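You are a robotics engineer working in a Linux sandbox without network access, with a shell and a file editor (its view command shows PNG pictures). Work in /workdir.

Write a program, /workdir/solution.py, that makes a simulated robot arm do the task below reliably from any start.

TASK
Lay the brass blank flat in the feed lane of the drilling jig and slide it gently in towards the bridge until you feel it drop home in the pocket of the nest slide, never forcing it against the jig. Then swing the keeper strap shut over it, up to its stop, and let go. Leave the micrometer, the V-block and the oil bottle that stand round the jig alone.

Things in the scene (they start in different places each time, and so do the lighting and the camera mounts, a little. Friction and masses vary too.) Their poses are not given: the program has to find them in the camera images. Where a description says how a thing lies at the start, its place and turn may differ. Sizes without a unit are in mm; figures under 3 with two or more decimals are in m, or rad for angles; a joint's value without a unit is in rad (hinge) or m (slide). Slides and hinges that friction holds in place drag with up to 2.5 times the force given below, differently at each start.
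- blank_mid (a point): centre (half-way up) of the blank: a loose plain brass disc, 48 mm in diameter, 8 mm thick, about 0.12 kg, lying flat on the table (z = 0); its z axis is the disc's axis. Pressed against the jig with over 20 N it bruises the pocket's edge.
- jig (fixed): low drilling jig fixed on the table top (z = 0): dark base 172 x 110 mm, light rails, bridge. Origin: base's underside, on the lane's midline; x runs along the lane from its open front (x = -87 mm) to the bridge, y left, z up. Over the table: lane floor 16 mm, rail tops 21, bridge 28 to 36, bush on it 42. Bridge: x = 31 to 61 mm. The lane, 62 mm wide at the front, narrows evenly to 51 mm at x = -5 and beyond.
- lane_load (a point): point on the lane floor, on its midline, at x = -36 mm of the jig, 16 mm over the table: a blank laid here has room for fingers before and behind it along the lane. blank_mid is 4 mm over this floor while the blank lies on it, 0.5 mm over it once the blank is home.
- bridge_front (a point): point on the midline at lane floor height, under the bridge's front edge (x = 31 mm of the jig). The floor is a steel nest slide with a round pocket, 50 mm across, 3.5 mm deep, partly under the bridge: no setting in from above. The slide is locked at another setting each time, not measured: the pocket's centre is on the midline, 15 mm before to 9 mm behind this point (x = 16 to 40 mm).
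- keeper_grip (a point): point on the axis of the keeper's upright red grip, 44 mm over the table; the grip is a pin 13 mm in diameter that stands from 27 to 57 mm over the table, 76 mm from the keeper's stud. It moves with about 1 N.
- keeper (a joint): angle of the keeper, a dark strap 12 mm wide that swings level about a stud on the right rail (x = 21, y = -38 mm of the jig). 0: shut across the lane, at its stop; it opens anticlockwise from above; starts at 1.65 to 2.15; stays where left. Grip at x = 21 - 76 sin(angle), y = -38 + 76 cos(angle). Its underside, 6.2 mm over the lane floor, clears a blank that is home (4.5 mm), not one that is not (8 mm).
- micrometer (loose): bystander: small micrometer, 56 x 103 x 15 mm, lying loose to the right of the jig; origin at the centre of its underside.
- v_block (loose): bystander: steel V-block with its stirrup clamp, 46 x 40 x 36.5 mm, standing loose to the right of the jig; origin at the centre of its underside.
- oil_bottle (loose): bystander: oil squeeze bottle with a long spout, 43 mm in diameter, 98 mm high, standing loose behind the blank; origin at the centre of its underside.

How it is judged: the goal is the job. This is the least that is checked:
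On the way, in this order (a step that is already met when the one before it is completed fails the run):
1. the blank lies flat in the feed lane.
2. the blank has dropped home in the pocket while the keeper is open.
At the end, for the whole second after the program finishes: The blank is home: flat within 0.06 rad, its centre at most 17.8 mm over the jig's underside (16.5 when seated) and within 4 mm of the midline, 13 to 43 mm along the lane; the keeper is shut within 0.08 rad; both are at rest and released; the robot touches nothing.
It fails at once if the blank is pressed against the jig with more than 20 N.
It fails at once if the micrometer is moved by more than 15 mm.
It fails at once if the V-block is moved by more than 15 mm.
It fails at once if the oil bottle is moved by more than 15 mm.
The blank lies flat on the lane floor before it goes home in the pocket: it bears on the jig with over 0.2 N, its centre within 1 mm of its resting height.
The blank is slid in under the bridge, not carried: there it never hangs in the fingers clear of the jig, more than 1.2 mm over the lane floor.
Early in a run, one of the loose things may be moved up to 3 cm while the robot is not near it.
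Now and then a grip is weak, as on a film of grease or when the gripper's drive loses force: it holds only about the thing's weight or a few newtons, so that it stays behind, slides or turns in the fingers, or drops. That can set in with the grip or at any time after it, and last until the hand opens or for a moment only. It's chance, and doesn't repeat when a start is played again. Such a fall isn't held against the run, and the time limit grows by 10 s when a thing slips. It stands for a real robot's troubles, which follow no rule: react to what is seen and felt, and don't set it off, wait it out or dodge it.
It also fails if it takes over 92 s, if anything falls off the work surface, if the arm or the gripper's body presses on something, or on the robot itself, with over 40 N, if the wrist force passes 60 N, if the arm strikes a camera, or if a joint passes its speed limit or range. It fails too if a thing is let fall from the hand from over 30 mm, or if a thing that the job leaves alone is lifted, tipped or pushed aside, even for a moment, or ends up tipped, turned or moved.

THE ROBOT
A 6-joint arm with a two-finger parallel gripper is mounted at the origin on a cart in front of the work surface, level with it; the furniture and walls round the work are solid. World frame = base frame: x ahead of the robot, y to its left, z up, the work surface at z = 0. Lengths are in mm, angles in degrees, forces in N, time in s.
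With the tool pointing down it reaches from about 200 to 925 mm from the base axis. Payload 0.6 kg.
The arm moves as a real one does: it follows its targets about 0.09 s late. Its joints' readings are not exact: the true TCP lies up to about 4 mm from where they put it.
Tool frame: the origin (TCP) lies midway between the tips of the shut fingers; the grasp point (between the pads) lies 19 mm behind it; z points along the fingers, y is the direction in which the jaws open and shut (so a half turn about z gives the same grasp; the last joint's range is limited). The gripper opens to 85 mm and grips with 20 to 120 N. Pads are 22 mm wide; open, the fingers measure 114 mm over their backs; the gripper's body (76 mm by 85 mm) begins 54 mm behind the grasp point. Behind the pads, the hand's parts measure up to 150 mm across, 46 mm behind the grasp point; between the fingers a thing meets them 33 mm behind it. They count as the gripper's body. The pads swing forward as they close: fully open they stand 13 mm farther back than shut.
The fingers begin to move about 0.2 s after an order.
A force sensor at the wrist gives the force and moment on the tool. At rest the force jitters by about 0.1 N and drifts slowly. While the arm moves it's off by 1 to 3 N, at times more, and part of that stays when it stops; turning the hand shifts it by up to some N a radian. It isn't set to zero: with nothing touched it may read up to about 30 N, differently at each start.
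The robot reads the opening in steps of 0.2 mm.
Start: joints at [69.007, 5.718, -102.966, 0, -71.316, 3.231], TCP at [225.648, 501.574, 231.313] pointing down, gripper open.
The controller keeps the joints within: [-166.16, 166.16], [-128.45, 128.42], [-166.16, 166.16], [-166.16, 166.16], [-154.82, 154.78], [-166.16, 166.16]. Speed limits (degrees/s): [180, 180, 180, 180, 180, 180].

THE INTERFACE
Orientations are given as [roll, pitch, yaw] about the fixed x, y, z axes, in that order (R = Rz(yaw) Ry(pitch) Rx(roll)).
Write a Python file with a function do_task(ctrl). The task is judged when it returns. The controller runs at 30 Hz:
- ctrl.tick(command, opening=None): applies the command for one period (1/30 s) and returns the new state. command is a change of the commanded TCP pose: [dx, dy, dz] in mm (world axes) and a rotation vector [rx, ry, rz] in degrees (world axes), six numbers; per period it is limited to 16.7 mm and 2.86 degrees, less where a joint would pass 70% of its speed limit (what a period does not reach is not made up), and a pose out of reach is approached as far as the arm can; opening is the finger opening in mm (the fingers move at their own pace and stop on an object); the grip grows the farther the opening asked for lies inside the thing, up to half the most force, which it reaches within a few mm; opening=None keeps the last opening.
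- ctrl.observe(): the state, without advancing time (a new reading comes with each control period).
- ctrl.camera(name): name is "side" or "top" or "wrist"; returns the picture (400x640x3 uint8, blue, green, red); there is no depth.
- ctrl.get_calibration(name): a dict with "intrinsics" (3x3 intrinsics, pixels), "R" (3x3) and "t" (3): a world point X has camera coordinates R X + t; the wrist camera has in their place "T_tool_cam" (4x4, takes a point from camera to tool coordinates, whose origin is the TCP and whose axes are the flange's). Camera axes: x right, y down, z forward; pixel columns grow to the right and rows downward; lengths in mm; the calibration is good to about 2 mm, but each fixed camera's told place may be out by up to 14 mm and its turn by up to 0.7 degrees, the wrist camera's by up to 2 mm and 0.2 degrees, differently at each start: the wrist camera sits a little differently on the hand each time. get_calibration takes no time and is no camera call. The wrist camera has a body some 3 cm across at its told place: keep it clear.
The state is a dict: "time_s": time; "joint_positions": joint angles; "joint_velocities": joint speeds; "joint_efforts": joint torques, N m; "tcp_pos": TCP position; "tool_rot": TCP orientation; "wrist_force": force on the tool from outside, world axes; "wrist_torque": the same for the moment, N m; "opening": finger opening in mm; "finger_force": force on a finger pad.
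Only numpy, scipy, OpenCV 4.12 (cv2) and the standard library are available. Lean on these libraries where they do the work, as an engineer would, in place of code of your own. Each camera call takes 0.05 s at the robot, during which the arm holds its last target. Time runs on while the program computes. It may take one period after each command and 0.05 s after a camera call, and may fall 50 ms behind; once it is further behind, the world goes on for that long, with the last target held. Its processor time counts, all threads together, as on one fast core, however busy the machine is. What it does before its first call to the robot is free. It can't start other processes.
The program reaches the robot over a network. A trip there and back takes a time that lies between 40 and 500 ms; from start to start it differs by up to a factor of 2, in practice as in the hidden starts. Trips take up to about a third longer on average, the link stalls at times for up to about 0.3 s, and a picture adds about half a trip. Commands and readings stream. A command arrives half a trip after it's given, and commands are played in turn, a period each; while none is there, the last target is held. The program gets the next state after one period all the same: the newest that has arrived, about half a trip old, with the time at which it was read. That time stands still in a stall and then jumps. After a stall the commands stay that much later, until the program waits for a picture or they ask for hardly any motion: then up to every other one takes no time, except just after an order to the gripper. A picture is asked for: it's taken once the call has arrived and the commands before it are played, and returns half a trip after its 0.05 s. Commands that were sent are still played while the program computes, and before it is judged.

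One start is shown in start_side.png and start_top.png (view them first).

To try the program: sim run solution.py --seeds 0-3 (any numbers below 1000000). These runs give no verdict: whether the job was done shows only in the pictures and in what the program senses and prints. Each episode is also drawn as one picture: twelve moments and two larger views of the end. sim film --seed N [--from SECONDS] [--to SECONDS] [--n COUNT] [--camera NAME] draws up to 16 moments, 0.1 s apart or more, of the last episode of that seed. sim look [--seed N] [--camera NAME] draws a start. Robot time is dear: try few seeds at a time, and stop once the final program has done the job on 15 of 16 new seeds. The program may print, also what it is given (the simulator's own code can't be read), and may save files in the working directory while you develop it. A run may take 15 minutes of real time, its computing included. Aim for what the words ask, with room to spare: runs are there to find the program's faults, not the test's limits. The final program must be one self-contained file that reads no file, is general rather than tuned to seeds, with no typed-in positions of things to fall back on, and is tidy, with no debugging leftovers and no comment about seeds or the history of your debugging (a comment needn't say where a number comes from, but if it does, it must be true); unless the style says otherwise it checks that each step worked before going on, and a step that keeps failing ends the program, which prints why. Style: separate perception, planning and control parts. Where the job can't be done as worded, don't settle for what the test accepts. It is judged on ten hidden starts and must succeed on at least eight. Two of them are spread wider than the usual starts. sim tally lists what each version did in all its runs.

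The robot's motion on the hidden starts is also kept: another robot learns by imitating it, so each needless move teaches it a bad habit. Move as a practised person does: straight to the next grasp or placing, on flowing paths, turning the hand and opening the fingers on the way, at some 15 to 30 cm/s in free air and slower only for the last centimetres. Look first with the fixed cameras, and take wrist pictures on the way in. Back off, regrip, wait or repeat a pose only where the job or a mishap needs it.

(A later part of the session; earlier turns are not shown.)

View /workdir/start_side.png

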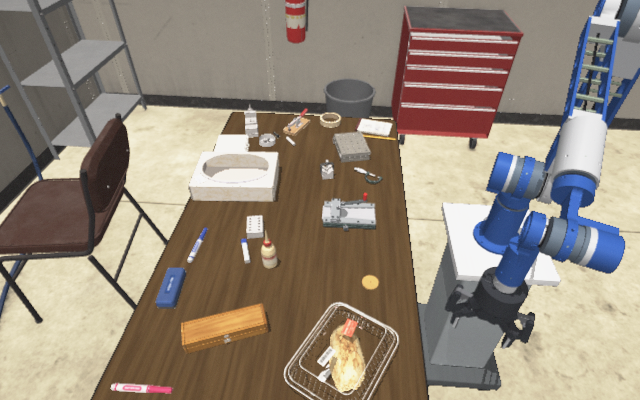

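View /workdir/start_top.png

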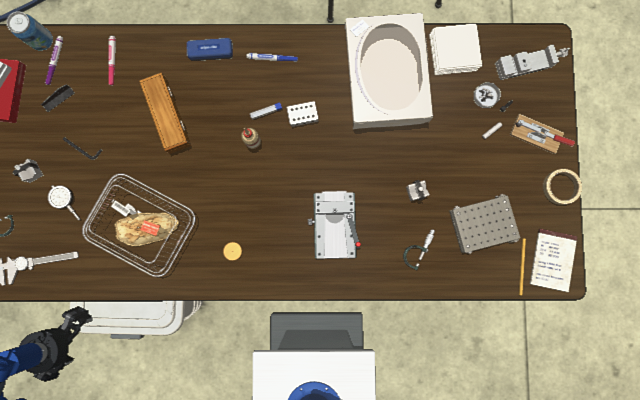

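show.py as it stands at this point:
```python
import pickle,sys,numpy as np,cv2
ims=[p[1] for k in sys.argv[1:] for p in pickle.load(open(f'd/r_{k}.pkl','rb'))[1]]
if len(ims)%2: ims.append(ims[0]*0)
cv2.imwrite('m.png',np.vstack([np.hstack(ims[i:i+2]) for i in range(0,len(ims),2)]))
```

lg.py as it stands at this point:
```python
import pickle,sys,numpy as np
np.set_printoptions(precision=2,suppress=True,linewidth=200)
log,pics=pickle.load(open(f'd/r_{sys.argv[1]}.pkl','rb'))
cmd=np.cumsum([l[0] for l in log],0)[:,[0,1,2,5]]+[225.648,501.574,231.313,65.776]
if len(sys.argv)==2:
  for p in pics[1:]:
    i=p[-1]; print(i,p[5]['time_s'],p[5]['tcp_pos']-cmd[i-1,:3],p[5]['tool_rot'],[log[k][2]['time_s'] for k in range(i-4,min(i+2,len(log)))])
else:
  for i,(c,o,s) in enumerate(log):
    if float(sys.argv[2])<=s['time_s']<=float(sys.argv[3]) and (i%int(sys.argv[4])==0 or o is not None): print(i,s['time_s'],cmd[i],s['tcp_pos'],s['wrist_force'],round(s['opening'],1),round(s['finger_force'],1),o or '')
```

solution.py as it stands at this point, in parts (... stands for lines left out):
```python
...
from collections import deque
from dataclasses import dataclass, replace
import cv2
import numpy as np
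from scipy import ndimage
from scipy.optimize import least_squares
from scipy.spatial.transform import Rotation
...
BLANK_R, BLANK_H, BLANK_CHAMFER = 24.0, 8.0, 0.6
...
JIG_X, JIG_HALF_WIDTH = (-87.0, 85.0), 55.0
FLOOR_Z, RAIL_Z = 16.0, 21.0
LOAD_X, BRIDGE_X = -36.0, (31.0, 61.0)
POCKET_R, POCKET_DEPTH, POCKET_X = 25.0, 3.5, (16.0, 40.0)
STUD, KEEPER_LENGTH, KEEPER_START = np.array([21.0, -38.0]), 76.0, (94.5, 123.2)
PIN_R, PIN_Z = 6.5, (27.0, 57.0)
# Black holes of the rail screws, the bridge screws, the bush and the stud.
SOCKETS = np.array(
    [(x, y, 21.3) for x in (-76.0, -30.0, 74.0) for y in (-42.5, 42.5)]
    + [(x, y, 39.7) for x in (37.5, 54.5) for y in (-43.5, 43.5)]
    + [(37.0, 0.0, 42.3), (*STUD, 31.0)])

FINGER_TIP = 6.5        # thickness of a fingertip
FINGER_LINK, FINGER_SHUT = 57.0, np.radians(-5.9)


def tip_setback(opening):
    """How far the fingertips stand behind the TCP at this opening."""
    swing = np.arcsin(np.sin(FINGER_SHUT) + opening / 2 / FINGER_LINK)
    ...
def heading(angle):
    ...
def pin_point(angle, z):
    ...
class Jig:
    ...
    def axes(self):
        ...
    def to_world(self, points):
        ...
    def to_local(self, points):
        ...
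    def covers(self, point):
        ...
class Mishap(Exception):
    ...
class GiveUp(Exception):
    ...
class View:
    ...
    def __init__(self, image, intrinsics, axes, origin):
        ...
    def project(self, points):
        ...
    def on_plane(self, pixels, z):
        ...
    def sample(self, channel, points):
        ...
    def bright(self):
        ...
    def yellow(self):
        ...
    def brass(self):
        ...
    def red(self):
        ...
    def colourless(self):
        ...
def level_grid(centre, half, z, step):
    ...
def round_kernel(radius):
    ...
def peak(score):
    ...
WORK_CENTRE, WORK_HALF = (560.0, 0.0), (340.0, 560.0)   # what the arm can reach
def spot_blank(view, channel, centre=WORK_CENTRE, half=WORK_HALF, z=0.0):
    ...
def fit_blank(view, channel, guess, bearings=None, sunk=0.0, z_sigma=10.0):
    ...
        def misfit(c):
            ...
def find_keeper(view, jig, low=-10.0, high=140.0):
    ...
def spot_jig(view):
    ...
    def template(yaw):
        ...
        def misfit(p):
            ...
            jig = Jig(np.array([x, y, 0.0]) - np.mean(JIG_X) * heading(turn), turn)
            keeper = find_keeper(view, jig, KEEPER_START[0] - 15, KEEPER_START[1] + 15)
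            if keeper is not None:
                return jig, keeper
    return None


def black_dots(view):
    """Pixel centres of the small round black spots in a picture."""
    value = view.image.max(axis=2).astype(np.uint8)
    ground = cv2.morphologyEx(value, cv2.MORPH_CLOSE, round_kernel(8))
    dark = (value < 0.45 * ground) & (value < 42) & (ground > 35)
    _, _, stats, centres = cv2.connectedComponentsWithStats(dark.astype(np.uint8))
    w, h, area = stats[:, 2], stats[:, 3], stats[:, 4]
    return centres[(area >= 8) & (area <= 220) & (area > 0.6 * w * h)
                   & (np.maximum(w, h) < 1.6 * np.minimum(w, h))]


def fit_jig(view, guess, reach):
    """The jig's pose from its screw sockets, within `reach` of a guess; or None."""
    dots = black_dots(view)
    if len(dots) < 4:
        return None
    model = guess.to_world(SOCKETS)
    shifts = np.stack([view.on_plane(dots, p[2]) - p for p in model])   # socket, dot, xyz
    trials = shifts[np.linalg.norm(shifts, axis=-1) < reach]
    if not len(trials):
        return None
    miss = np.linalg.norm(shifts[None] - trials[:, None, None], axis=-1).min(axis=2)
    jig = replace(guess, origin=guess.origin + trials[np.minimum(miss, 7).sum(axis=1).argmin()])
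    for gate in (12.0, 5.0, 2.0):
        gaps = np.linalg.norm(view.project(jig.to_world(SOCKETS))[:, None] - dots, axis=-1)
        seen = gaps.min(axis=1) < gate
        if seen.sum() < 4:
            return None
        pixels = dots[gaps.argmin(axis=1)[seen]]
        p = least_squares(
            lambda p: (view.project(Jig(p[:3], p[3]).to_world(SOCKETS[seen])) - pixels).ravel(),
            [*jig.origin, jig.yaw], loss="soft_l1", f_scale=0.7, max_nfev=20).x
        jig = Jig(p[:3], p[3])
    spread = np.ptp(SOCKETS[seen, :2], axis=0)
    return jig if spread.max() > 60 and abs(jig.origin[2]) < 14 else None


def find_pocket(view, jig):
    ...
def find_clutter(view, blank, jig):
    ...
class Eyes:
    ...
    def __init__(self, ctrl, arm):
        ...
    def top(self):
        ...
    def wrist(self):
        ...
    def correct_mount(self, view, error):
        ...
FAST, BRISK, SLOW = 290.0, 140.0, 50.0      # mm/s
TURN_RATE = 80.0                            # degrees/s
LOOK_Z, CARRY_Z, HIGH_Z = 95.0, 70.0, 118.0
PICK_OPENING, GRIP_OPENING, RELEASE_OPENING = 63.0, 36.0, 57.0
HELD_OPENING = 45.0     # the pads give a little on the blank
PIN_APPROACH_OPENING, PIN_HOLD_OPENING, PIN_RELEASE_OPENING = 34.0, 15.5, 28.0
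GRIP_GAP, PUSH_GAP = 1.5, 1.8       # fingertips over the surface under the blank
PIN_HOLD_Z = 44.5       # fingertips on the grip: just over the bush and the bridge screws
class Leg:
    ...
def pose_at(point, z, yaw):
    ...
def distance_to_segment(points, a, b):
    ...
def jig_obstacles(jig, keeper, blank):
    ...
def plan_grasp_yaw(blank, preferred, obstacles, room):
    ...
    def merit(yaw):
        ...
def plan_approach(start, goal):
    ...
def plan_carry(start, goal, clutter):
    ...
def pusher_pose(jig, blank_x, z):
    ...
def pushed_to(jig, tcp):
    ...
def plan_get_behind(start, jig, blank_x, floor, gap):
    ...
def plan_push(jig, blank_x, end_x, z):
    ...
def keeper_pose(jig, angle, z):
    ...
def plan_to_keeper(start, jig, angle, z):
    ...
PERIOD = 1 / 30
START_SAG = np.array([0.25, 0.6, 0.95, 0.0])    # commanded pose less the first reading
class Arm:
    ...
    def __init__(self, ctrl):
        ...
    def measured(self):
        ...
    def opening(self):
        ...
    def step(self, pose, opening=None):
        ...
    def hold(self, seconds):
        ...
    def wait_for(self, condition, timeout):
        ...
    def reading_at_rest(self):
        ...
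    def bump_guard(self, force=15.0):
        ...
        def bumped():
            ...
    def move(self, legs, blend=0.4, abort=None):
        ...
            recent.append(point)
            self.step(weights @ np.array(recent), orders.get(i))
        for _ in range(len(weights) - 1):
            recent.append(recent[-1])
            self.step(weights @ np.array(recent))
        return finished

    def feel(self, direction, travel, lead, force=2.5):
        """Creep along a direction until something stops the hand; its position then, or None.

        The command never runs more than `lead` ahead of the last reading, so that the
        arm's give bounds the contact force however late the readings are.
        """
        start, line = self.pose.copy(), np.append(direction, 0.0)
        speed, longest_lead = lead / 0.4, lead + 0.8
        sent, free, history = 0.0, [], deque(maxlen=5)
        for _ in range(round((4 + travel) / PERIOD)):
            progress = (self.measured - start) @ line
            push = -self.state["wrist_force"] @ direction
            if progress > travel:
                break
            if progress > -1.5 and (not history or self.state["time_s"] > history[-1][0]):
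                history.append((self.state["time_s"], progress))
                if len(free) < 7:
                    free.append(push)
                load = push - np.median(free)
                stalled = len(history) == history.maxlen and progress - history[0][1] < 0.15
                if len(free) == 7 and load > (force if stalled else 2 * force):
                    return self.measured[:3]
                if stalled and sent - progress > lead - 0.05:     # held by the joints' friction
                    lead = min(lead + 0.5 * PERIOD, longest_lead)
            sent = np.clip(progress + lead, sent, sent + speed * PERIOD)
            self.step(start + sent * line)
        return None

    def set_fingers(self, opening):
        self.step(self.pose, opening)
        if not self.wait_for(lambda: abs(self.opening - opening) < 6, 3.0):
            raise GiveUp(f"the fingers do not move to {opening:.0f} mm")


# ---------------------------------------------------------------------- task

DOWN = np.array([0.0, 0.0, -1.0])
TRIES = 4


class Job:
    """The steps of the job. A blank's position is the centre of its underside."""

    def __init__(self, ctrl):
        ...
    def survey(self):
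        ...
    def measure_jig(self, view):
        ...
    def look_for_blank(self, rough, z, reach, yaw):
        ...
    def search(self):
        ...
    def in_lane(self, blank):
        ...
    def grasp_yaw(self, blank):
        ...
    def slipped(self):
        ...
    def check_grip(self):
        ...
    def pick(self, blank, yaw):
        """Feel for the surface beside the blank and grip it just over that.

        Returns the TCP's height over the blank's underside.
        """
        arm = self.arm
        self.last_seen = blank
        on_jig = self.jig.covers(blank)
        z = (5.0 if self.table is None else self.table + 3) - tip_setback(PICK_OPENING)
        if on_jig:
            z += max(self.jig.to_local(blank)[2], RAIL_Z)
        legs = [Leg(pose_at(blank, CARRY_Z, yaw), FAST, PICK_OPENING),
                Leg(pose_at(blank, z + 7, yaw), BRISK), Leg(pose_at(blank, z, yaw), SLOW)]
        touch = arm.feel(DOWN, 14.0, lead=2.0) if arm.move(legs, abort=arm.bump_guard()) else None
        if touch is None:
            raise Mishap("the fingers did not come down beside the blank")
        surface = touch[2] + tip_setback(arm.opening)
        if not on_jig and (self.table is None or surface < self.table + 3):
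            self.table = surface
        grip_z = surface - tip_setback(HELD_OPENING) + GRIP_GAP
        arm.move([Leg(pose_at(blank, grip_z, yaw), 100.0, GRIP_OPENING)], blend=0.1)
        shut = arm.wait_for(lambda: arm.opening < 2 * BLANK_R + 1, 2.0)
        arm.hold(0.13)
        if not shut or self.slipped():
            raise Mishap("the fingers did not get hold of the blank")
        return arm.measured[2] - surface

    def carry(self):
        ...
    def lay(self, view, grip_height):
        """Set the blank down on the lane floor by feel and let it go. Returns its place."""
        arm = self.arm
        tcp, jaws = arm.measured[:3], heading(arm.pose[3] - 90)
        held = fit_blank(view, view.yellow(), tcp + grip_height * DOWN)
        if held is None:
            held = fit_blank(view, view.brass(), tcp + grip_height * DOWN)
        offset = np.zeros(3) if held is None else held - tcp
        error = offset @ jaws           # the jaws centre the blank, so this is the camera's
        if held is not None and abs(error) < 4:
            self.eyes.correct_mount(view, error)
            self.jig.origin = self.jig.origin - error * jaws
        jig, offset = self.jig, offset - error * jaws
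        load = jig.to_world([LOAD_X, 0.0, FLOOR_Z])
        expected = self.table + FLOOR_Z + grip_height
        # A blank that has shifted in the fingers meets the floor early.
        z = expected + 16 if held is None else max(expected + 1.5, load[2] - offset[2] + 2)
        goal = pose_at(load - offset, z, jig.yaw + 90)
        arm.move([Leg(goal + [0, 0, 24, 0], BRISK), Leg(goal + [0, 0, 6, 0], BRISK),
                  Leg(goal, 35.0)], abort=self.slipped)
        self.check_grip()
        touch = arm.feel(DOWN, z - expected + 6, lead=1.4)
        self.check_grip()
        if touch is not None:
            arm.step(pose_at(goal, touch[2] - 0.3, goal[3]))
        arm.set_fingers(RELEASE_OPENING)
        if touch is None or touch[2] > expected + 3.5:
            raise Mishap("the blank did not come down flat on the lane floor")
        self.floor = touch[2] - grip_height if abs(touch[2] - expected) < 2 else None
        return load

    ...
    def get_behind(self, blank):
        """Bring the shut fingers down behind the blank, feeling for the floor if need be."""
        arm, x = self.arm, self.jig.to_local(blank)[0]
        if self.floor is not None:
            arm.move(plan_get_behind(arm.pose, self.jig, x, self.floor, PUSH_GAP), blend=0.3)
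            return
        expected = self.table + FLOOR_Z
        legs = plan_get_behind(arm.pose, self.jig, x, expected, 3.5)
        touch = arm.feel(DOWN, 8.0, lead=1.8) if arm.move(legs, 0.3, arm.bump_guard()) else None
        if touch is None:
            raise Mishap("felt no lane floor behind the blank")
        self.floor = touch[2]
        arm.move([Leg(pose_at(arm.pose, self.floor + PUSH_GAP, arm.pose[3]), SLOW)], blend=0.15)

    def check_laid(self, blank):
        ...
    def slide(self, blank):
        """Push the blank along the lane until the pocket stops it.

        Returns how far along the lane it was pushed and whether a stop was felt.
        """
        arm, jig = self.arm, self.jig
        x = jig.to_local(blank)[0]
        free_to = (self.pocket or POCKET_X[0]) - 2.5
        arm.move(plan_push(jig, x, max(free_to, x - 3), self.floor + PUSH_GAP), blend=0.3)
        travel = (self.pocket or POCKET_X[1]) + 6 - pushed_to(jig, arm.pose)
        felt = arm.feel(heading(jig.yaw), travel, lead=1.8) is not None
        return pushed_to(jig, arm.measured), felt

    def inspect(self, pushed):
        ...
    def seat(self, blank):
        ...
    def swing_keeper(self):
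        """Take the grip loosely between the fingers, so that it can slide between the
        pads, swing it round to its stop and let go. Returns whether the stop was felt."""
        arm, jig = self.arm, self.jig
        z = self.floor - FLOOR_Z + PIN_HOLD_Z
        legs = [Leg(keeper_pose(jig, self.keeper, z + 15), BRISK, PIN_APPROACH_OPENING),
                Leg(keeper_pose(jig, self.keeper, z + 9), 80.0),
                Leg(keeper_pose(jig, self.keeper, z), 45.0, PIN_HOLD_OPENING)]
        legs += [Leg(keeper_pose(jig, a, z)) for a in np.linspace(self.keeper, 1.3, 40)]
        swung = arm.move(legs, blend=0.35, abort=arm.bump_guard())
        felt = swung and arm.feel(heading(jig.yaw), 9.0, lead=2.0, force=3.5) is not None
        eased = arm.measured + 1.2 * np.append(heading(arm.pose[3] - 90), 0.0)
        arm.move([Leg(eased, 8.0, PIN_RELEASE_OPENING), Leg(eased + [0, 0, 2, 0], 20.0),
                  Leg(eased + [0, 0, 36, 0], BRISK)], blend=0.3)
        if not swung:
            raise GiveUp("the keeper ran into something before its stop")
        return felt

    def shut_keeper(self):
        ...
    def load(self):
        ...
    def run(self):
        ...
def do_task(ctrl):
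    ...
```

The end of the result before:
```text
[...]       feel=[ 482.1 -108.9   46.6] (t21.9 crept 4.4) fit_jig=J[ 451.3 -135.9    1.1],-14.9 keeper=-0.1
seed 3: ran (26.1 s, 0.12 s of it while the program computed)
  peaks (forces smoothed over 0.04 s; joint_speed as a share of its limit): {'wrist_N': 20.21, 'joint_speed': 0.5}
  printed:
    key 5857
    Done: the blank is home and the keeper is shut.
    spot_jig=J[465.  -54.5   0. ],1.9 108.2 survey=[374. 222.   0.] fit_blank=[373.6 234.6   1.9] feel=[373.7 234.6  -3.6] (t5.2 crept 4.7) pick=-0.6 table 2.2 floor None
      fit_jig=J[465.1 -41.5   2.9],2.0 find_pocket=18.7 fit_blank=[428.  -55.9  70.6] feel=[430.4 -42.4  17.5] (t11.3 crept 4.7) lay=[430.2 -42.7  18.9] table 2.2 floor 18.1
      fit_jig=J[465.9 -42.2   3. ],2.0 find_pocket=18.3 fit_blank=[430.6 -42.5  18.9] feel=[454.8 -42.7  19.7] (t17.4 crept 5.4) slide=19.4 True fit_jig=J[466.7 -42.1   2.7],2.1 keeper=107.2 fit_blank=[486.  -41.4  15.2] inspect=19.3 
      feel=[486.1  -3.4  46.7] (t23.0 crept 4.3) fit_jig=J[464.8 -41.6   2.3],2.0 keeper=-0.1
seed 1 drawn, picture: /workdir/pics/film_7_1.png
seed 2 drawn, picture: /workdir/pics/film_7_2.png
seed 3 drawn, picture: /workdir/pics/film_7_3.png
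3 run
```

```bash
cd /workdir; python3 show.py a442 5857; cat > pk.py <<'E'
import pickle,sys,numpy as np
from scipy.ndimage import median_filter
np.set_printoptions(precision=1,suppress=True,linewidth=200)
for k in sys.argv[1:]:
    log,pics=pickle.load(open(f'd/r_{k}.pkl','rb'))
    F=np.array([l[2]['wrist_force'] for l in log]);t=[l[2]['time_s'] for l in log]
    D=F-median_filter(F,(121,1),mode='nearest');n=np.linalg.norm(D,axis=1)
    o=[];i=0
    while i<len(n):
        if n[i]>4.5:
            j=i
            while j<len(n) and n[j]>3:j+=1
            m=i+n[i:j].argmax();o.append(f"t{t[m]:.1f} z{log[m][2]['tcp_pos'][2]:.0f} {D[m]}");i=j
        i+=1
    print(k,' | '.join(o))
E
python3 pk.py a442 d1ae 5857
```

View /workdir/m.png

```text
a442 t5.5 z-3 [-4.9 -1.1 14.3] | t5.8 z2 [-6.3 -1.7 15.2]
d1ae t5.2 z-3 [-4.  -1.2 13.2] | t5.5 z2 [-0.3 -0.1  6.1] | t10.8 z17 [-2.5  1.  11.7] | t16.6 z20 [-5.3  1.   4. ] | t22.3 z46 [-6.9  2.4  7. ]
5857 t5.6 z-4 [-6.3 -2.8 19.6] | t5.8 z1 [-3.8 -1.1 19.4] | t11.6 z17 [-2.3  0.2 12. ] | t17.7 z20 [-6.4 -0.6  5.1] | t23.4 z47 [-7.5  0.9  8.1]
```

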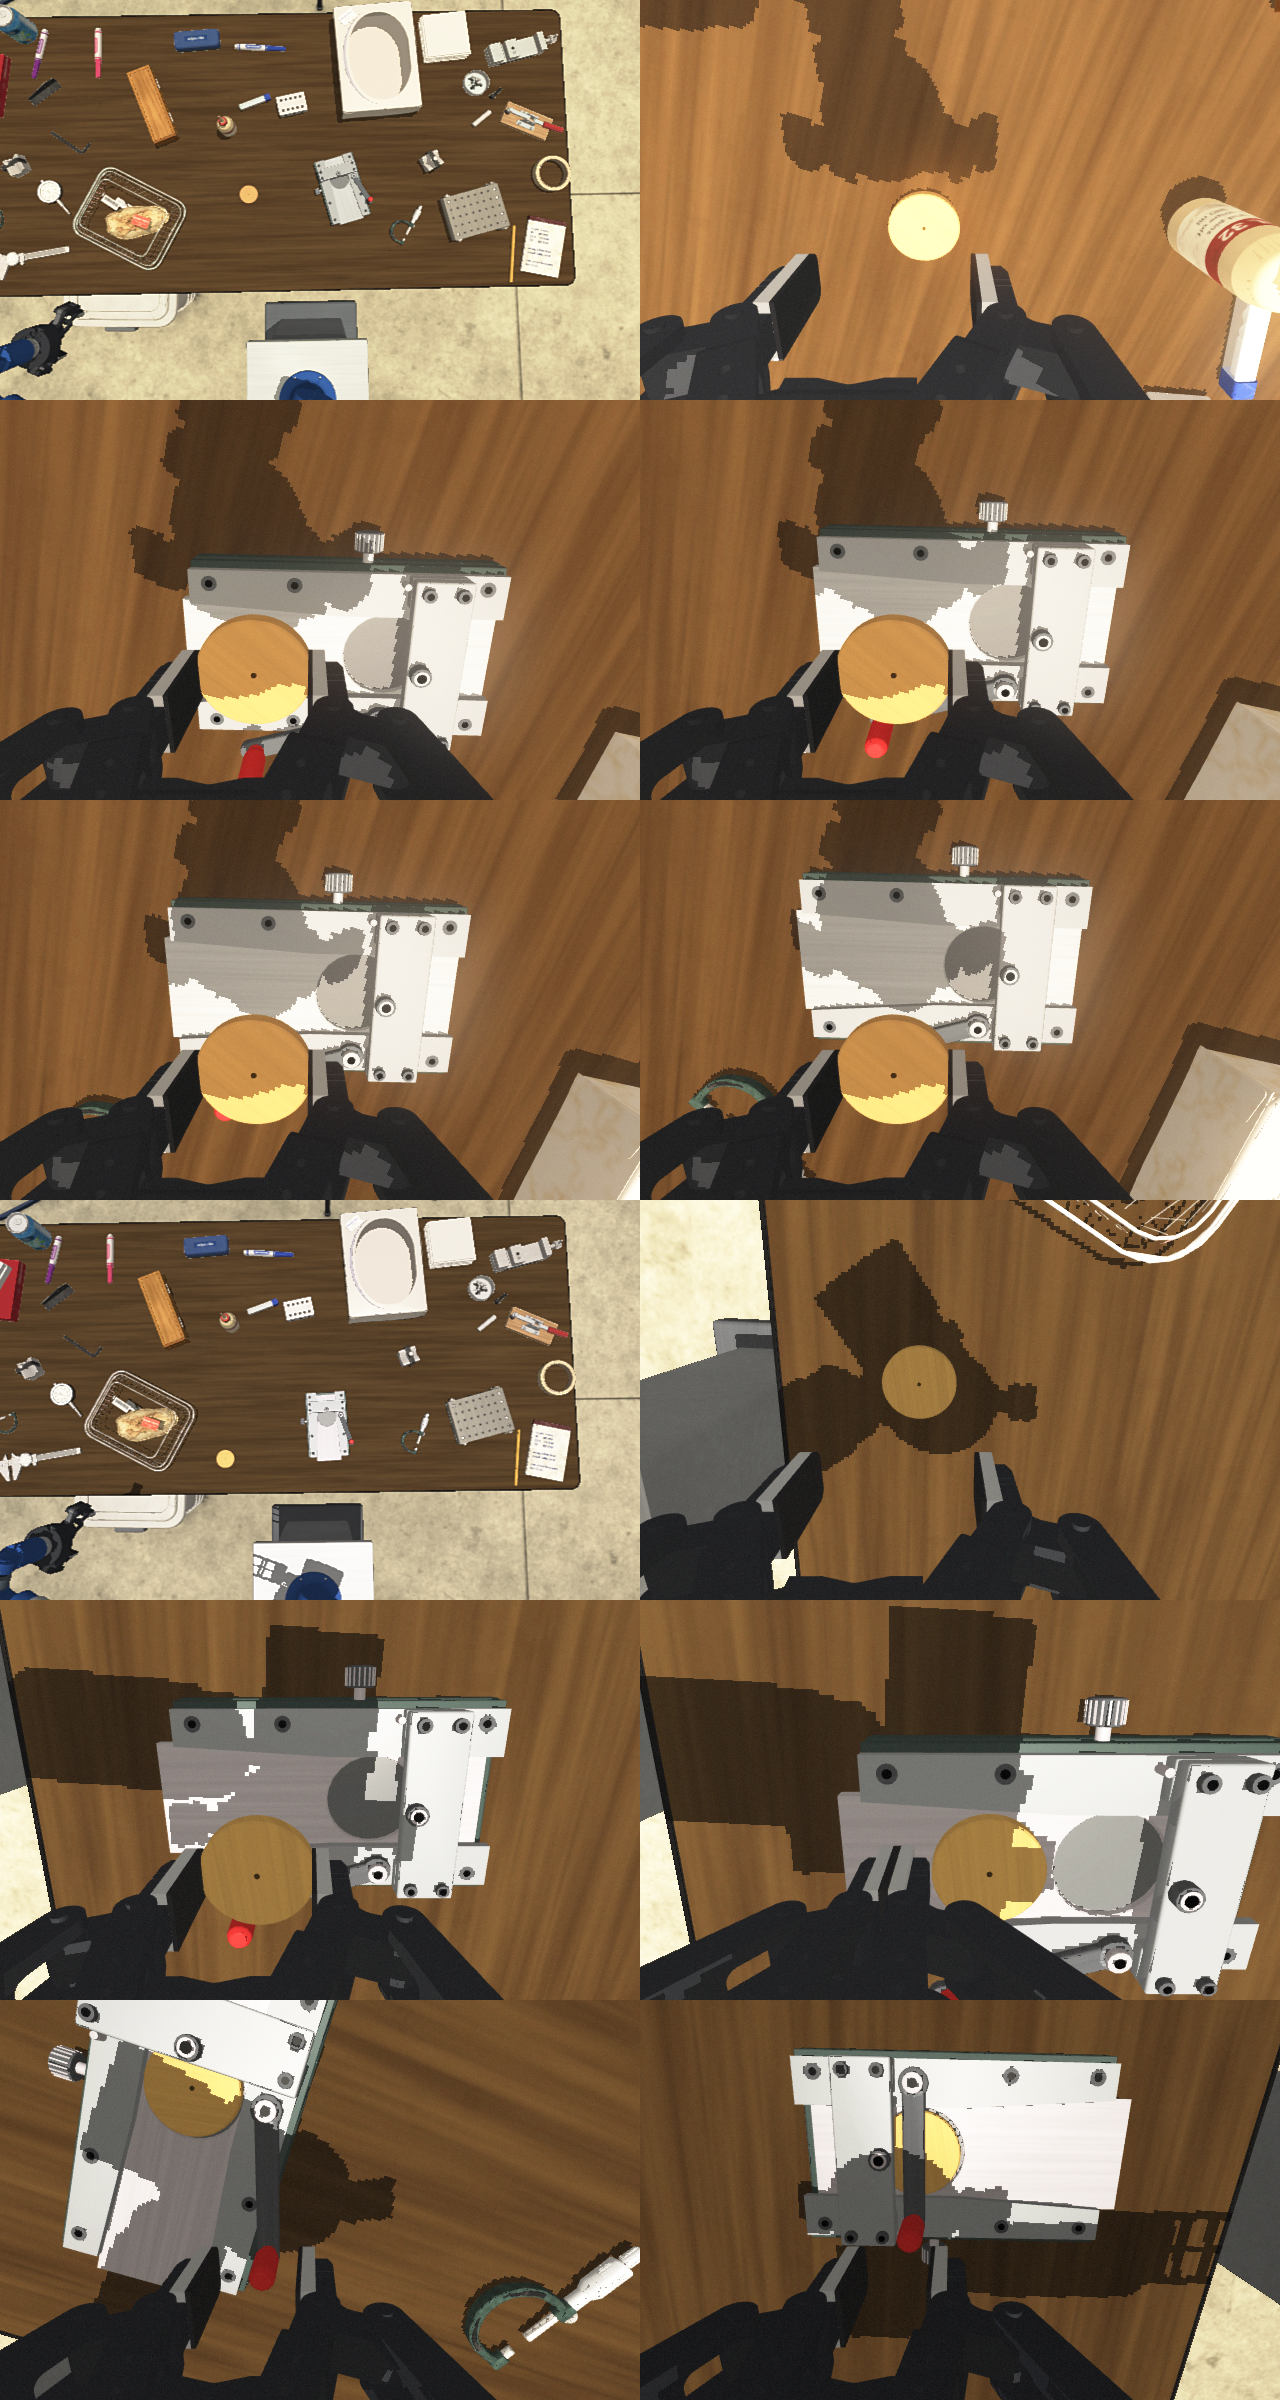

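```bash
cd /workdir; python3 lg.py 5857 4.0 6.3 2;python3 lg.py 5857 9.6 12.4 2; python3 lg.py 5857 14.5 18 3
```

```text
92 4.0333 [373.65 234.55  -0.78  91.92] [373.27 234.71   3.49] [ 3.87 -0.13  0.27] 62.9 0.0 
94 4.1 [373.65 234.55  -0.78  91.92] [373.76 235.08   1.31] [3.65 0.23 0.18] 62.9 0.0 
96 4.1583 [373.65 234.55  -0.95  91.92] [373.68 235.     0.07] [ 3.84  0.18 -0.07] 62.9 0.0 
98 4.225 [373.65 234.55  -1.28  91.92] [373.58 234.95  -0.51] [3.73 0.31 0.17] 62.9 0.0 
100 4.275 [373.65 234.55  -1.61  91.92] [373.63 234.98  -0.56] [3.72 0.22 0.32] 62.9 0.0 
102 4.3417 [373.65 234.55  -1.95  91.92] [373.66 234.98  -0.55] [3.52 0.2  0.25] 62.9 0.0 
104 4.4083 [373.65 234.55  -2.28  91.92] [373.7  234.93  -0.55] [3.55 0.29 0.16] 62.9 0.0 
106 4.4583 [373.65 234.55  -2.55  91.92] [373.72 234.89  -0.57] [3.4  0.26 0.33] 62.9 0.0 
108 4.525 [373.65 234.55  -2.61  91.92] [373.76 234.84  -0.65] [3.47 0.24 0.42] 62.9 0.0 
110 4.6417 [373.65 234.55  -2.79  91.92] [373.74 234.71  -1.16] [3.34 0.4  0.28] 62.9 0.0 
112 4.7083 [373.65 234.55  -3.12  91.92] [373.72 234.65  -1.52] [3.64 0.38 0.16] 62.9 0.0 
114 4.775 [373.65 234.55  -3.46  91.92] [373.69 234.6   -1.87] [3.36 0.25 0.08] 62.9 0.0 
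116 4.8333 [373.65 234.55  -3.79  91.92] [373.69 234.58  -2.19] [ 3.42  0.53 -0.01] 62.9 0.0 
118 4.9 [373.65 234.55  -4.12  91.92] [373.66 234.55  -2.49] [3.33 0.4  0.14] 62.9 0.0 
120 4.95 [373.65 234.55  -4.46  91.92] [373.63 234.53  -2.66] [3.24 0.35 0.24] 62.9 0.0 
122 5.0167 [373.65 234.55  -4.76  91.92] [373.66 234.54  -2.86] [3.54 0.29 0.12] 62.9 0.0 
124 5.0833 [373.65 234.55  -5.02  91.92] [373.69 234.56  -3.16] [3.64 0.07 0.27] 62.9 0.0 
126 5.175 [373.65 234.55  -5.35  91.92] [373.7  234.56  -3.58] [ 2.63 -0.59  4.08] 62.9 1.9 
128 5.2417 [373.65 234.55  -4.68  91.92] [373.73 234.56  -3.61] [ 1.7  -0.46  7.77] 62.9 3.8 36.0
130 5.2917 [373.65 234.55   0.41  91.92] [373.74 234.58  -3.63] [ 1.12 -0.89  9.34] 62.9 4.6 
132 5.3583 [373.65 234.55   1.5   91.92] [373.78 234.57  -3.65] [-0.   -1.22 12.95] 62.9 6.4 
134 5.425 [373.65 234.55   1.5   91.92] [373.81 234.58  -3.68] [-0.99 -1.62 15.16] 62.9 7.5 
136 5.5 [373.65 234.55   1.5   91.92] [373.83 234.59  -3.71] [-2.08 -2.22 17.84] 62.9 8.9 
138 5.5667 [373.65 234.55   1.5   91.92] [373.85 234.6   -3.72] [-2.85 -2.59 19.78] 62.9 9.8 
140 5.6417 [373.65 234.55   1.5   91.92] [373.71 234.47  -3.27] [ 3.38 -0.44 -0.65] 62.9 0.0 
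142 5.7083 [373.65 234.55   1.5   91.92] [373.27 234.15  -0.98] [3.04 0.71 1.11] 62.9 0.0 
144 5.775 [373.65 234.55   1.5   91.92] [373.05 233.99   0.53] [3.81 0.05 0.26] 57.1 0.0 
146 5.8167 [373.65 234.55   1.5   91.92] [373.17 234.07   0.79] [ 3.55 -0.24  1.05] 51.1 1.0 
148 5.8833 [373.65 234.55   1.5   91.92] [373.56 234.34   1.54] [3.08 0.36 2.47] 44.8 60.7 
150 5.9667 [373.65 234.55   1.5   91.92] [373.78 234.5    1.61] [3.41 0.16 1.29] 44.8 61.1 
152 6.025 [373.65 234.55   1.53  91.92] [373.78 234.51   1.6 ] [ 3.22 -0.07  1.41] 44.8 61.1 
154 6.0667 [373.65 234.55   2.01  91.92] [373.79 234.51   1.6 ] [ 3.04 -0.06  1.45] 44.8 61.1 
156 6.1417 [373.65 234.55   3.85  91.92] [373.8  234.53   1.61] [ 3.13 -0.14  1.5 ] 44.8 61.1 
158 6.2083 [373.66 234.47   8.    91.92] [373.81 234.54   1.6 ] [ 3.07 -0.2   1.72] 44.8 61.1 
160 6.2833 [373.78 233.86  15.24  91.92] [373.82 234.54   1.59] [ 3.14 -0.07  2.15] 44.8 61.2 
246 9.6167 [430.18 -42.37  20.7   92.  ] [429.53 -42.12  22.48] [ 3.34  0.13 -1.12] 44.8 61.3 
248 9.6833 [430.18 -42.37  20.58  92.  ] [429.88 -42.12  21.31] [ 3.52  0.05 -0.89] 44.8 61.3 
250 9.7583 [430.18 -42.37  20.35  92.  ] [430.22 -42.13  20.91] [ 3.63  0.25 -0.79] 44.8 61.3 
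252 9.8167 [430.18 -42.37  20.12  92.  ] [430.38 -42.15  20.9 ] [ 3.73  0.22 -0.87] 44.8 61.3 
254 9.8667 [430.18 -42.37  19.88  92.  ] [430.42 -42.14  20.9 ] [ 3.51  0.25 -0.89] 44.8 61.3 
256 9.925 [430.18 -42.37  19.65  92.  ] [430.43 -42.13  20.89] [ 3.64  0.2  -0.89] 44.8 61.3 
258 9.9583 [430.18 -42.37  19.5   92.  ] [430.41 -42.13  20.89] [ 3.52  0.15 -0.96] 44.8 61.3 
260 10.025 [430.18 -42.37  19.44  92.  ] [430.34 -42.14  20.84] [ 3.51  0.23 -0.94] 44.8 61.3 
262 10.15 [430.18 -42.37  19.29  92.  ] [430.4  -42.17  20.68] [ 3.57  0.22 -1.02] 44.8 61.3 
264 10.2167 [430.18 -42.37  19.12  92.  ] [430.36 -42.2   20.41] [ 3.56  0.16 -0.87] 44.8 61.3 
266 10.2667 [430.18 -42.37  18.89  92.  ] [430.31 -42.24  20.18] [ 3.65 -0.02 -0.87] 44.8 61.3 
268 10.3083 [430.18 -42.37  18.71  92.  ] [430.28 -42.26  19.99] [ 3.34 -0.05 -0.85] 44.8 61.3 
270 10.375 [430.18 -42.37  18.48  92.  ] [430.23 -42.3   19.7 ] [ 3.47  0.28 -0.98] 44.8 61.3 
272 10.4667 [430.18 -42.37  18.25  92.  ] [430.18 -42.35  19.45] [ 3.39  0.23 -1.02] 44.8 61.3 
274 10.575 [430.18 -42.37  18.01  92.  ] [430.21 -42.38  19.21] [ 3.47  0.27 -1.05] 44.8 61.3 
276 10.6417 [430.18 -42.37  17.78  92.  ] [430.19 -42.39  19.04] [ 3.35  0.16 -1.1 ] 44.8 61.3 
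278 10.7083 [430.18 -42.37  17.56  92.  ] [430.17 -42.4   18.94] [ 3.58  0.23 -0.92] 44.8 61.3 
280 10.7833 [430.18 -42.37  17.4   92.  ] [430.21 -42.4   18.77] [ 3.41  0.29 -1.1 ] 44.8 61.3 
282 10.85 [430.18 -42.37  17.21  92.  ] [430.19 -42.39  18.53] [ 3.67  0.3  -1.08] 44.8 61.3 
284 10.9167 [430.18 -42.37  16.98  92.  ] [430.18 -42.4   18.29] [ 3.44  0.06 -0.92] 44.8 61.3 
286 10.9833 [430.18 -42.37  16.75  92.  ] [430.17 -42.4   18.05] [ 3.59  0.16 -0.98] 44.8 61.3 
288 11.0417 [430.18 -42.37  16.52  92.  ] [430.16 -42.4   17.84] [ 3.46  0.25 -0.91] 44.8 61.3 
290 11.075 [430.18 -42.37  16.41  92.  ] [430.17 -42.4   17.72] [ 3.48  0.31 -1.14] 44.8 61.3 
292 11.1417 [430.18 -42.37  16.26  92.  ] [430.17 -42.39  17.55] [ 3.48  0.3  -0.31] 44.8 61.4 
294 11.2333 [430.18 -42.37  16.08  92.  ] [430.27 -42.4   17.51] [2.83 0.2  2.69] 44.8 61.6 
296 11.3083 [430.18 -42.37  16.04  92.  ] [430.38 -42.4   17.48] [2.41 0.35 5.59] 44.8 61.9 
298 11.375 [430.18 -42.37  17.19  92.  ] [430.43 -42.42  17.45] [1.88 0.46 8.46] 44.8 62.2 57.0
300 11.4417 [430.18 -42.37  17.19  92.  ] [430.55 -42.43  17.44] [1.55 0.57 9.7 ] 44.8 62.4 
302 11.5 [430.18 -42.37  17.19  92.  ] [430.69 -42.45  17.42] [ 1.4   0.6  10.73] 44.8 62.5 
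304 11.5667 [430.18 -42.37  17.19  92.  ] [430.82 -42.48  17.41] [ 1.19  0.6  11.51] 44.8 62.6 
306 11.6083 [430.18 -42.37  17.19  92.  ] [430.91 -42.48  17.41] [ 1.25  0.56 12.  ] 44.8 62.6 
308 11.675 [430.18 -42.37  17.19  92.  ] [430.98 -42.5   17.41] [ 1.25  0.39 11.58] 44.8 62.6 
310 11.7667 [430.18 -42.37  17.19  92.  ] [430.98 -42.49  17.47] [2.79 0.07 6.03] 44.8 62.0 
312 11.8417 [430.18 -42.37  17.19  92.  ] [430.98 -42.49  17.47] [3.11 0.21 5.66] 44.8 62.0 
314 11.9083 [430.18 -42.37  17.19  92.  ] [430.65 -42.48  17.25] [3.46 0.16 0.1 ] 49.6 0.0 
316 11.9833 [430.18 -42.37  17.24  92.  ] [430.42 -42.46  17.12] [ 3.68  0.49 -0.01] 56.8 0.0 
318 12.05 [430.18 -42.37  18.06  92.  ] [430.33 -42.46  17.1 ] [ 3.48  0.24 -0.02] 56.9 0.0 
320 12.0917 [430.18 -42.37  20.73  92.  ] [430.3  -42.47  17.1 ] [3.6  0.29 0.09] 56.9 0.0 
322 12.1583 [429.99 -42.39  25.12  92.  ] [430.26 -42.47  17.09] [3.54 0.25 0.02] 56.9 0.0 
324 12.2083 [428.58 -42.5   29.41  92.  ] [430.24 -42.47  17.1 ] [3.49 0.35 0.21] 56.9 0.0 
326 12.275 [425.1  -42.75  31.98  92.  ] [430.22 -42.47  17.09] [3.55 0.3  0.12] 56.9 0.0 
328 12.3667 [420.27 -43.04  32.81  92.  ] [430.15 -42.46  17.1 ] [3.59 0.26 0.09] 56.9 0.0 
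381 14.575 [422.79 -43.74  19.87  91.98] [398.4  -44.25  20.09] [ 3.5  -0.11  0.2 ] 0.0 0.0 
384 14.6583 [429.29 -43.51  19.87  91.98] [401.19 -44.35  19.99] [ 2.75 -0.18  0.28] -0.0 0.3 
387 14.7583 [435.77 -43.29  19.87  91.98] [405.9  -44.5   19.89] [3.05 1.05 0.54] -0.0 0.1 
390 14.8583 [441.55 -43.09  19.87  91.98] [412.29 -44.54  19.9 ] [ 2.76 -0.53  0.62] -0.0 0.1 
393 14.9333 [445.28 -42.96  19.87  91.98] [417.28 -44.38  19.88] [ 2.68 -0.12  0.58] -0.0 0.1 
396 14.9333 [447.86 -42.87  19.87  91.98] [417.28 -44.38  19.88] [ 2.68 -0.12  0.58] -0.0 0.1 
399 15.1583 [450.09 -42.8   19.87  91.98] [431.85 -43.62  19.82] [3.68 0.35 1.4 ] -0.0 0.1 
402 15.2833 [451.12 -42.76  19.87  91.98] [438.26 -43.31  19.86] [3.65 0.12 0.19] -0.0 0.1 
405 15.3917 [451.22 -42.76  19.87  91.98] [438.97 -43.15  19.7 ] [2.85 0.67 0.92] -0.0 0.5 
408 15.4583 [451.22 -42.76  19.87  91.98] [441.83 -43.03  19.81] [3.21 0.02 0.13] -0.0 0.1 
411 15.5417 [451.22 -42.76  19.87  91.98] [445.5  -42.95  19.97] [3.95 0.14 0.31] -0.0 0.1 
414 15.65 [451.22 -42.76  19.87  91.98] [448.28 -42.85  19.92] [3.86 0.5  0.95] -0.0 0.2 
417 15.7917 [451.37 -42.75  19.87  91.98] [450.98 -42.78  19.98] [3.91 0.14 1.46] -0.0 0.8 
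420 15.8833 [451.82 -42.74  19.87  91.98] [451.57 -42.77  20.04] [3.6  0.14 0.11] 0.0 0.0 
423 15.9667 [452.27 -42.72  19.87  91.98] [451.5  -42.76  20.01] [3.58 0.13 0.15] 0.0 0.0 
426 16.0917 [452.72 -42.7   19.87  91.98] [451.49 -42.75  19.99] [3.57 0.16 0.16] 0.0 0.0 
429 16.175 [453.17 -42.69  19.87  91.98] [451.45 -42.75  19.94] [3.84 0.04 0.24] 0.0 0.1 
432 16.25 [453.26 -42.69  19.87  91.98] [451.45 -42.75  19.8 ] [3.83 0.13 0.99] 0.0 0.3 
435 16.35 [453.44 -42.68  19.87  91.98] [451.7  -42.76  19.79] [3.62 0.1  0.64] 0.0 0.2 
438 16.4583 [453.86 -42.67  19.87  91.98] [452.21 -42.7   19.74] [3.49 0.14 0.26] 0.0 0.0 
441 16.575 [454.31 -42.65  19.87  91.98] [452.79 -42.68  19.74] [3.33 0.16 0.31] -0.0 0.1 
444 16.6833 [454.76 -42.63  19.87  91.98] [453.08 -42.65  19.74] [3.37 0.11 0.11] -0.0 0.1 
447 16.7917 [455.09 -42.62  19.87  91.98] [453.32 -42.66  19.76] [ 3.31  0.29 -0.1 ] -0.0 0.1 
450 16.85 [455.44 -42.61  19.87  91.98] [453.58 -42.65  19.79] [ 3.36  0.25 -0.21] -0.0 0.1 
453 16.9333 [455.68 -42.6   19.87  91.98] [454.03 -42.64  19.83] [3.31 0.57 0.07] -0.0 0.1 
456 17.0417 [456.13 -42.59  19.87  91.98] [454.42 -42.63  19.81] [2.74 0.19 0.41] -0.0 0.4 
459 17.1667 [456.39 -42.58  19.87  91.98] [454.54 -42.65  19.73] [ 1.9  -0.04  1.05] -0.0 0.9 
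462 17.2917 [456.54 -42.57  19.87  91.98] [454.71 -42.66  19.7 ] [ 0.75 -0.38  2.03] -0.0 1.5 
465 17.3917 [456.6  -42.57  19.88  91.98] [454.81 -42.65  19.64] [-0.82 -0.49  3.32] -0.0 2.2 
468 17.4917 [456.13 -42.59  20.27  91.98] [454.91 -42.67  19.59] [-2.29 -0.5   4.67] -0.0 3.0 
471 17.575 [454.28 -43.04  22.85  91.49] [454.93 -42.67  19.58] [-2.61 -0.53  5.  ] -0.0 3.1 
474 17.6917 [451.48 -45.4   31.55  88.66] [454.95 -42.67  19.57] [-2.79 -0.63  5.36] -0.0 3.2 
476 17.7583 [449.69 -48.42  41.33  84.96] [454.95 -42.68  19.58] [-2.67 -0.54  5.32] -0.0 3.2 34.0
477 17.7917 [448.88 -50.26  46.85  82.7 ] [454.93 -42.67  19.57] [-2.71 -0.49  5.28] -0.0 3.2 
480 17.85 [446.56 -56.34  61.32  75.19] [454.91 -42.68  19.61] [-2.35 -0.37  4.38] -0.0 2.9 
483 17.9083 [444.21 -62.68  68.05  67.37] [454.75 -42.66  19.99] [-0.16 -0.42 -0.75] -0.0 1.6
```

```bash
cd /workdir; python3 - <<'E'
s=open('solution.py').read()
def rep(a,b):
    global s
    assert s.count(a)==1,(s.count(a),a)
    s=s.replace(a,b)
a=s.index("def black_dots");b=s.index("def fit_jig")
s=s[:a]+'''def dark_dots(view):
    """Pixel centres of the small round dark spots in a picture; glare turns black to grey."""
    value = cv2.GaussianBlur(view.image.max(axis=2).astype(np.uint8), (0, 0), 0.6)
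    ground = cv2.morphologyEx(value, cv2.MORPH_CLOSE, round_kernel(8))
    sunken = (value < 0.7 * ground) & (ground > 30)
    dots = np.empty((0, 2))
    for level in (24, 36, 52, 70, 90, 115, 145):
        dark = (sunken & (value < level)).astype(np.uint8)
        _, _, stats, centres = cv2.connectedComponentsWithStats(dark)
        w, h, area = stats[:, 2], stats[:, 3], stats[:, 4]
        new = centres[(area >= 12) & (area <= 220) & (area > 0.62 * w * h)
                      & (np.maximum(w, h) < 1.5 * np.minimum(w, h))]
        apart = np.linalg.norm(new[:, None] - dots, axis=-1).min(axis=1, initial=np.inf)
        dots = np.vstack([dots, new[apart > 6]])
    return dots


'''+s[b:]
rep("dots = black_dots(view)","dots = dark_dots(view)")
a=s.index("    def feel(self");b=s.index("    def set_fingers")
s=s[:a]+'''    def feel(self, direction, travel, lead, force=2.0):
        """Creep along a direction until something stops the hand; its position then, or None.

        The command never runs more than `lead` ahead of the last reading, so that the
        arm's give bounds the contact force however late the readings are.
        """
        start, line = self.pose.copy(), np.append(direction, 0.0)
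        sent, stuck, free, history = 0.0, 0.0, [], deque(maxlen=5)
        for _ in range(round((4 + 1.5 * travel) / PERIOD)):
            progress = (self.measured - start) @ line
            push = -self.state["wrist_force"] @ direction
            if progress > travel:
                break
            if not history or self.state["time_s"] > history[-1][0]:
                history.append((self.state["time_s"], progress))
                stalled = len(history) == history.maxlen and progress - history[0][1] < 0.08
                stuck = stuck + PERIOD if stalled and sent - progress > lead - 0.05 else 0.0
                if len(free) < 6:
                    if progress > -1.2 or stalled:
                        free.append(push)
                elif push - np.median(free) > (force if stalled else 1.5 * force) or stuck > 1.5:
                    return self.measured[:3]
            breakaway = np.clip(stuck - 0.5, 0.0, 0.4)      # against the joints' friction
            sent = np.clip(progress + lead + breakaway, sent, sent + lead / 0.35 * PERIOD)
            self.step(start + sent * line)
        return None

    def feel_down(self, travel, budget):
        """Feel for a surface, pressing on it with about `budget` N at most."""
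        stiffness = 5000.0 / np.hypot(*self.pose[:2])       # N/mm; softer at long reach
        return self.feel(DOWN, travel, budget / stiffness)

    def squeeze(self, first, last):
        """Shut the fingers to `first`, then gently on to `last`."""
        for opening in np.linspace(first, last, 10):
            self.step(self.pose, opening)

'''+s[b:]
rep("DOWN = np.array([0.0, 0.0, -1.0])\nTRIES","TRIES")
rep("FINGER_TIP = 6.5 ","DOWN = np.array([0.0, 0.0, -1.0])\nFINGER_TIP = 6.5 ")
rep("arm.feel(DOWN, 14.0, lead=2.0) if","arm.feel_down(14.0, 16.0) if")
rep("arm.feel(DOWN, z - expected + 6, lead=1.4)","arm.feel_down(z - expected + 6, 10.5)")
rep("arm.feel(DOWN, 8.0, lead=1.8)","arm.feel_down(8.0, 14.0)")
rep("travel, lead=1.8)","travel, lead=1.5, force=2.5)")
rep("lead=2.0, force=3.5","lead=1.8, force=3.0")
rep("max(expected + 1.5, load[2] - offset[2] + 2)","max(expected + 1.2, load[2] - offset[2] + 0.8)")
rep('''        arm.move([Leg(pose_at(blank, grip_z, yaw), 100.0, GRIP_OPENING)], blend=0.1)
        shut = arm.wait_for(lambda: arm.opening < 2 * BLANK_R + 1, 2.0)
        arm.hold(0.13)
''','''        arm.move([Leg(pose_at(blank, grip_z, yaw), 100.0, 2 * BLANK_R + 3)], blend=0.1)
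        arm.squeeze(2 * BLANK_R + 2, GRIP_OPENING)
        shut = arm.wait_for(lambda: arm.opening < 2 * BLANK_R + 0.5, 2.0)
        arm.hold(0.1)
''')
rep("free_to = (self.pocket or POCKET_X[0]) - 2.5","free_to = (self.pocket or POCKET_X[0]) - 2.0")
open('solution.py','w').write(s)
E
cat > t3.py <<'E'
import pickle,sys,glob,numpy as np,cv2,time
from solution import *
np.set_printoptions(precision=2,suppress=True,linewidth=200)
for k in sys.argv[1:]:
    log,pics=pickle.load(open(f'd/r_{k}.pkl','rb'))
    V=[View(*p[1:5]) for p in pics];J=spot_jig(V[0])[0]
    for v in V[2:]:
        t=time.time();j=fit_jig(v,J,55);t=time.time()-t
        if j is None: print(k,None);continue
        d=dark_dots(v);g=np.linalg.norm(v.project(j.to_world(SOCKETS))[:,None]-d,axis=-1).min(1)
        print(k,len(d),j.origin,round(j.yaw,2),(g<2).sum(),round(np.sqrt(np.mean(g[g<2]**2)),2),find_pocket(v,j),round(t,3))
E
python3 t3.py a442 b15d d1ae 5857;  cat solution.py rec.txt > dev.py; sim run dev.py --seeds 1,4,5,6
```

```text
a442 13 [ 549.71 -100.71    2.38] 14.73 9 0.24 23.509481500232063 0.021
a442 11 [ 549.93 -100.87    3.24] 14.69 9 0.21 23.609740983047335 0.019
a442 13 [ 550.13 -100.75    3.12] 14.72 10 0.23 23.308447858527263 0.019
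a442 16 [ 550.35 -100.57    3.02] 14.68 11 0.34 23.594093539729375 0.019
b15d 20 [604.39 -24.13   2.74] -17.2 9 0.38 35.70953054507448 0.02
b15d 19 [604.35 -25.53   3.25] -17.37 9 0.62 35.31581035223775 0.019
b15d 8 [605.06 -24.6    3.67] -17.45 7 0.34 35.38416064135367 0.019
b15d 25 [605.49 -22.63   3.1 ] -17.32 12 0.34 35.77302629083032 0.019
d1ae 13 [ 451.   -138.61    1.56] -14.86 8 0.46 30.40474595259949 0.019
d1ae 18 [ 451.34 -140.1     2.13] -14.96 9 0.7 30.217709067007394 0.02
d1ae 12 [ 451.46 -138.96    1.53] -14.91 8 0.23 30.100993431744513 0.019
d1ae 19 [ 451.29 -135.93    1.17] -14.9 12 0.28 29.693984169484075 0.021
5857 14 [465.1  -41.55   3.01] 2.04 10 0.33 18.70065934842088 0.019
5857 15 [465.89 -42.26   3.04] 2.02 10 0.9 18.31535380891754 0.018
5857 13 [466.64 -42.09   2.58] 2.03 9 0.41 18.89698142006124 0.018
5857 15 [464.9  -41.48   2.04] 2.09 12 0.45 None 0.019
seed 1: ran (24.88 s, 0.09 s of it while the program computed)
  peaks (forces smoothed over 0.04 s; joint_speed as a share of its limit): {'wrist_N': 13.34, 'joint_speed': 0.48}
  printed:
    key a442
    Done: the blank is home and the keeper is shut.
    spot_jig=J[539.1 -82.6   0. ],16.1 107.6 survey=[530. 166.   0.] fit_blank=[537.5 149.2   1.7] feel=[537.7 149.2  -2.8] (t5.3 crept 3.8) pick=-0.6 table 2.9 floor None
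      fit_jig=J[ 549.7 -100.8    2.6],14.7 find_pocket=23.5 fit_blank=[502.3 -93.2  70.4] feel=[ 517.2 -109.2   18.1] (t10.4 crept 2.4) lay=[ 517.2 -109.3   18.6] table 2.9 floor 18.7
      fit_jig=J[ 552.2 -100.8    3.4],14.7 find_pocket=23.3 fit_blank=[ 517.1 -109.    19.2] feel=[ 546.7 -102.3   20.4] (t16.3 crept 4.9) slide=24.7 True fit_jig=J[ 552.2 -100.3    2.9],14.7 keeper=107.0 fit_blank=[575.9 -93.9  15.4] inspect=24.6 
      feel=[563.7 -58.4  47.3] (t21.9 crept 4.4) fit_jig=J[550.9 -98.5   2.1],14.8 keeper=-0.1
seed 4: ran (25.87 s, 0.12 s of it while the program computed)
  peaks (forces smoothed over 0.04 s; joint_speed as a share of its limit): {'wrist_N': 13.68, 'joint_speed': 0.48}
  printed:
    key 625b
    Done: the blank is home and the keeper is shut.
    spot_jig=J[ 568.7 -106.7    0. ],-14.8 105.4 survey=[452. 192.   0.] fit_blank=[458.6 190.6  -3. ] feel=[458.6 190.6  -3.3] (t5.5 crept 4.0) pick=-0.6 table 2.5 floor None
      fit_jig=J[ 580.8 -109.8    0.8],-15.1 find_pocket=30.5 fit_blank=[533.  -95.9  67.9] feel=[ 547.  -101.7   18.2] (t10.9 crept 2.8) lay=[ 547.1 -100.7   16.8] table 2.5 floor 18.9
      fit_jig=J[ 581.6 -110.8    1.6],-15.1 find_pocket=30.5 fit_blank=[ 547.3 -100.3   17.3] feel=[ 583.1 -111.3   20.5] (t17.2 crept 5.0) slide=32.0 True fit_jig=J[ 582.5 -111.2    1.1],-15.1 keeper=105.7 fit_blank=[ 613.2 -119.2   13.6] inspect=31.7 
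      feel=[612.8 -79.7  47.4] (t22.8 crept 4.5) fit_jig=J[ 581.1 -110.4    0.3],-15.1 keeper=-0.1
seed 5: ran (24.58 s, 0.11 s of it while the program computed)
  peaks (forces smoothed over 0.04 s; joint_speed as a share of its limit): {'wrist_N': 12.82, 'joint_speed': 0.48}
  printed:
    key 6176
    Done: the blank is home and the keeper is shut.
    spot_jig=J[560.3 -82.4   0. ],-7.3 105.6 survey=[574. 260.   0.] fit_blank=[573.5 265.1  -1.2] feel=[573.6 265.3  -2.5] (t5.2 crept 3.7) pick=-0.9 table 3.3 floor None
      fit_jig=J[563.9 -79.8   2. ],-8.3 find_pocket=17.0 fit_blank=[524.6 -77.2  69.7] feel=[528.8 -75.2  17.9] (t10.8 crept 3.0) lay=[528.8 -74.7  18. ] table 3.3 floor 18.7
      fit_jig=J[564.2 -80.7   2. ],-8.3 find_pocket=17.1 fit_blank=[528.9 -74.4  17.9] feel=[552.3 -79.1  20.3] (t16.3 crept 4.9) slide=18.6 True fit_jig=J[566.1 -81.7   1.6],-8.2 keeper=105.7 fit_blank=[584.4 -84.2  14.1] inspect=18.5 
      feel=[591.  -46.3  47.2] (t21.6 crept 4.1) fit_jig=J[562.9 -82.3   0.8],-8.2 keeper=-0.1
seed 6: ran (23.94 s, 0.13 s of it while the program computed)
  peaks (forces smoothed over 0.04 s; joint_speed as a share of its limit): {'wrist_N': 12.65, 'joint_speed': 0.48}
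  printed:
    key ea4b
    Done: the blank is home and the keeper is shut.
    spot_jig=J[539.8  24.3   0. ],-4.4 112.1 survey=[494. 212.   0.] fit_blank=[495.9 217.6   0.2] feel=[495.9 217.7  -3. ] (t4.9 crept 3.8) pick=-0.6 table 2.8 floor None
      fit_jig=J[542.7  31.9   3.4],-5.0 find_pocket=39.6 fit_blank=[503.7  28.6  71.3] feel=[507.3  34.1  17.9] (t9.5 crept 2.5) lay=[507.3  35.1  19.4] table 2.8 floor 18.5
      fit_jig=J[543.4  31.1   4. ],-5.1 find_pocket=39.5 fit_blank=[507.3  35.5  19.9] feel=[553.7  30.   20.2] (t15.5 crept 4.8) slide=40.9 True fit_jig=J[544.1  31.4   3.9],-5.1 keeper=113.0 fit_blank=[584.8  28.   16.4] inspect=40.8 
      feel=[568.3  67.1  47. ] (t21.0 crept 4.2) fit_jig=J[542.5  32.2   3.1],-5.0 keeper=0.0
seed 1 drawn, picture: /workdir/pics/film_11_1.png
seed 4 drawn, picture: /workdir/pics/film_11_4.png
seed 5 drawn, picture: /workdir/pics/film_11_5.png
seed 6 drawn, picture: /workdir/pics/film_11_6.png
4 run
```

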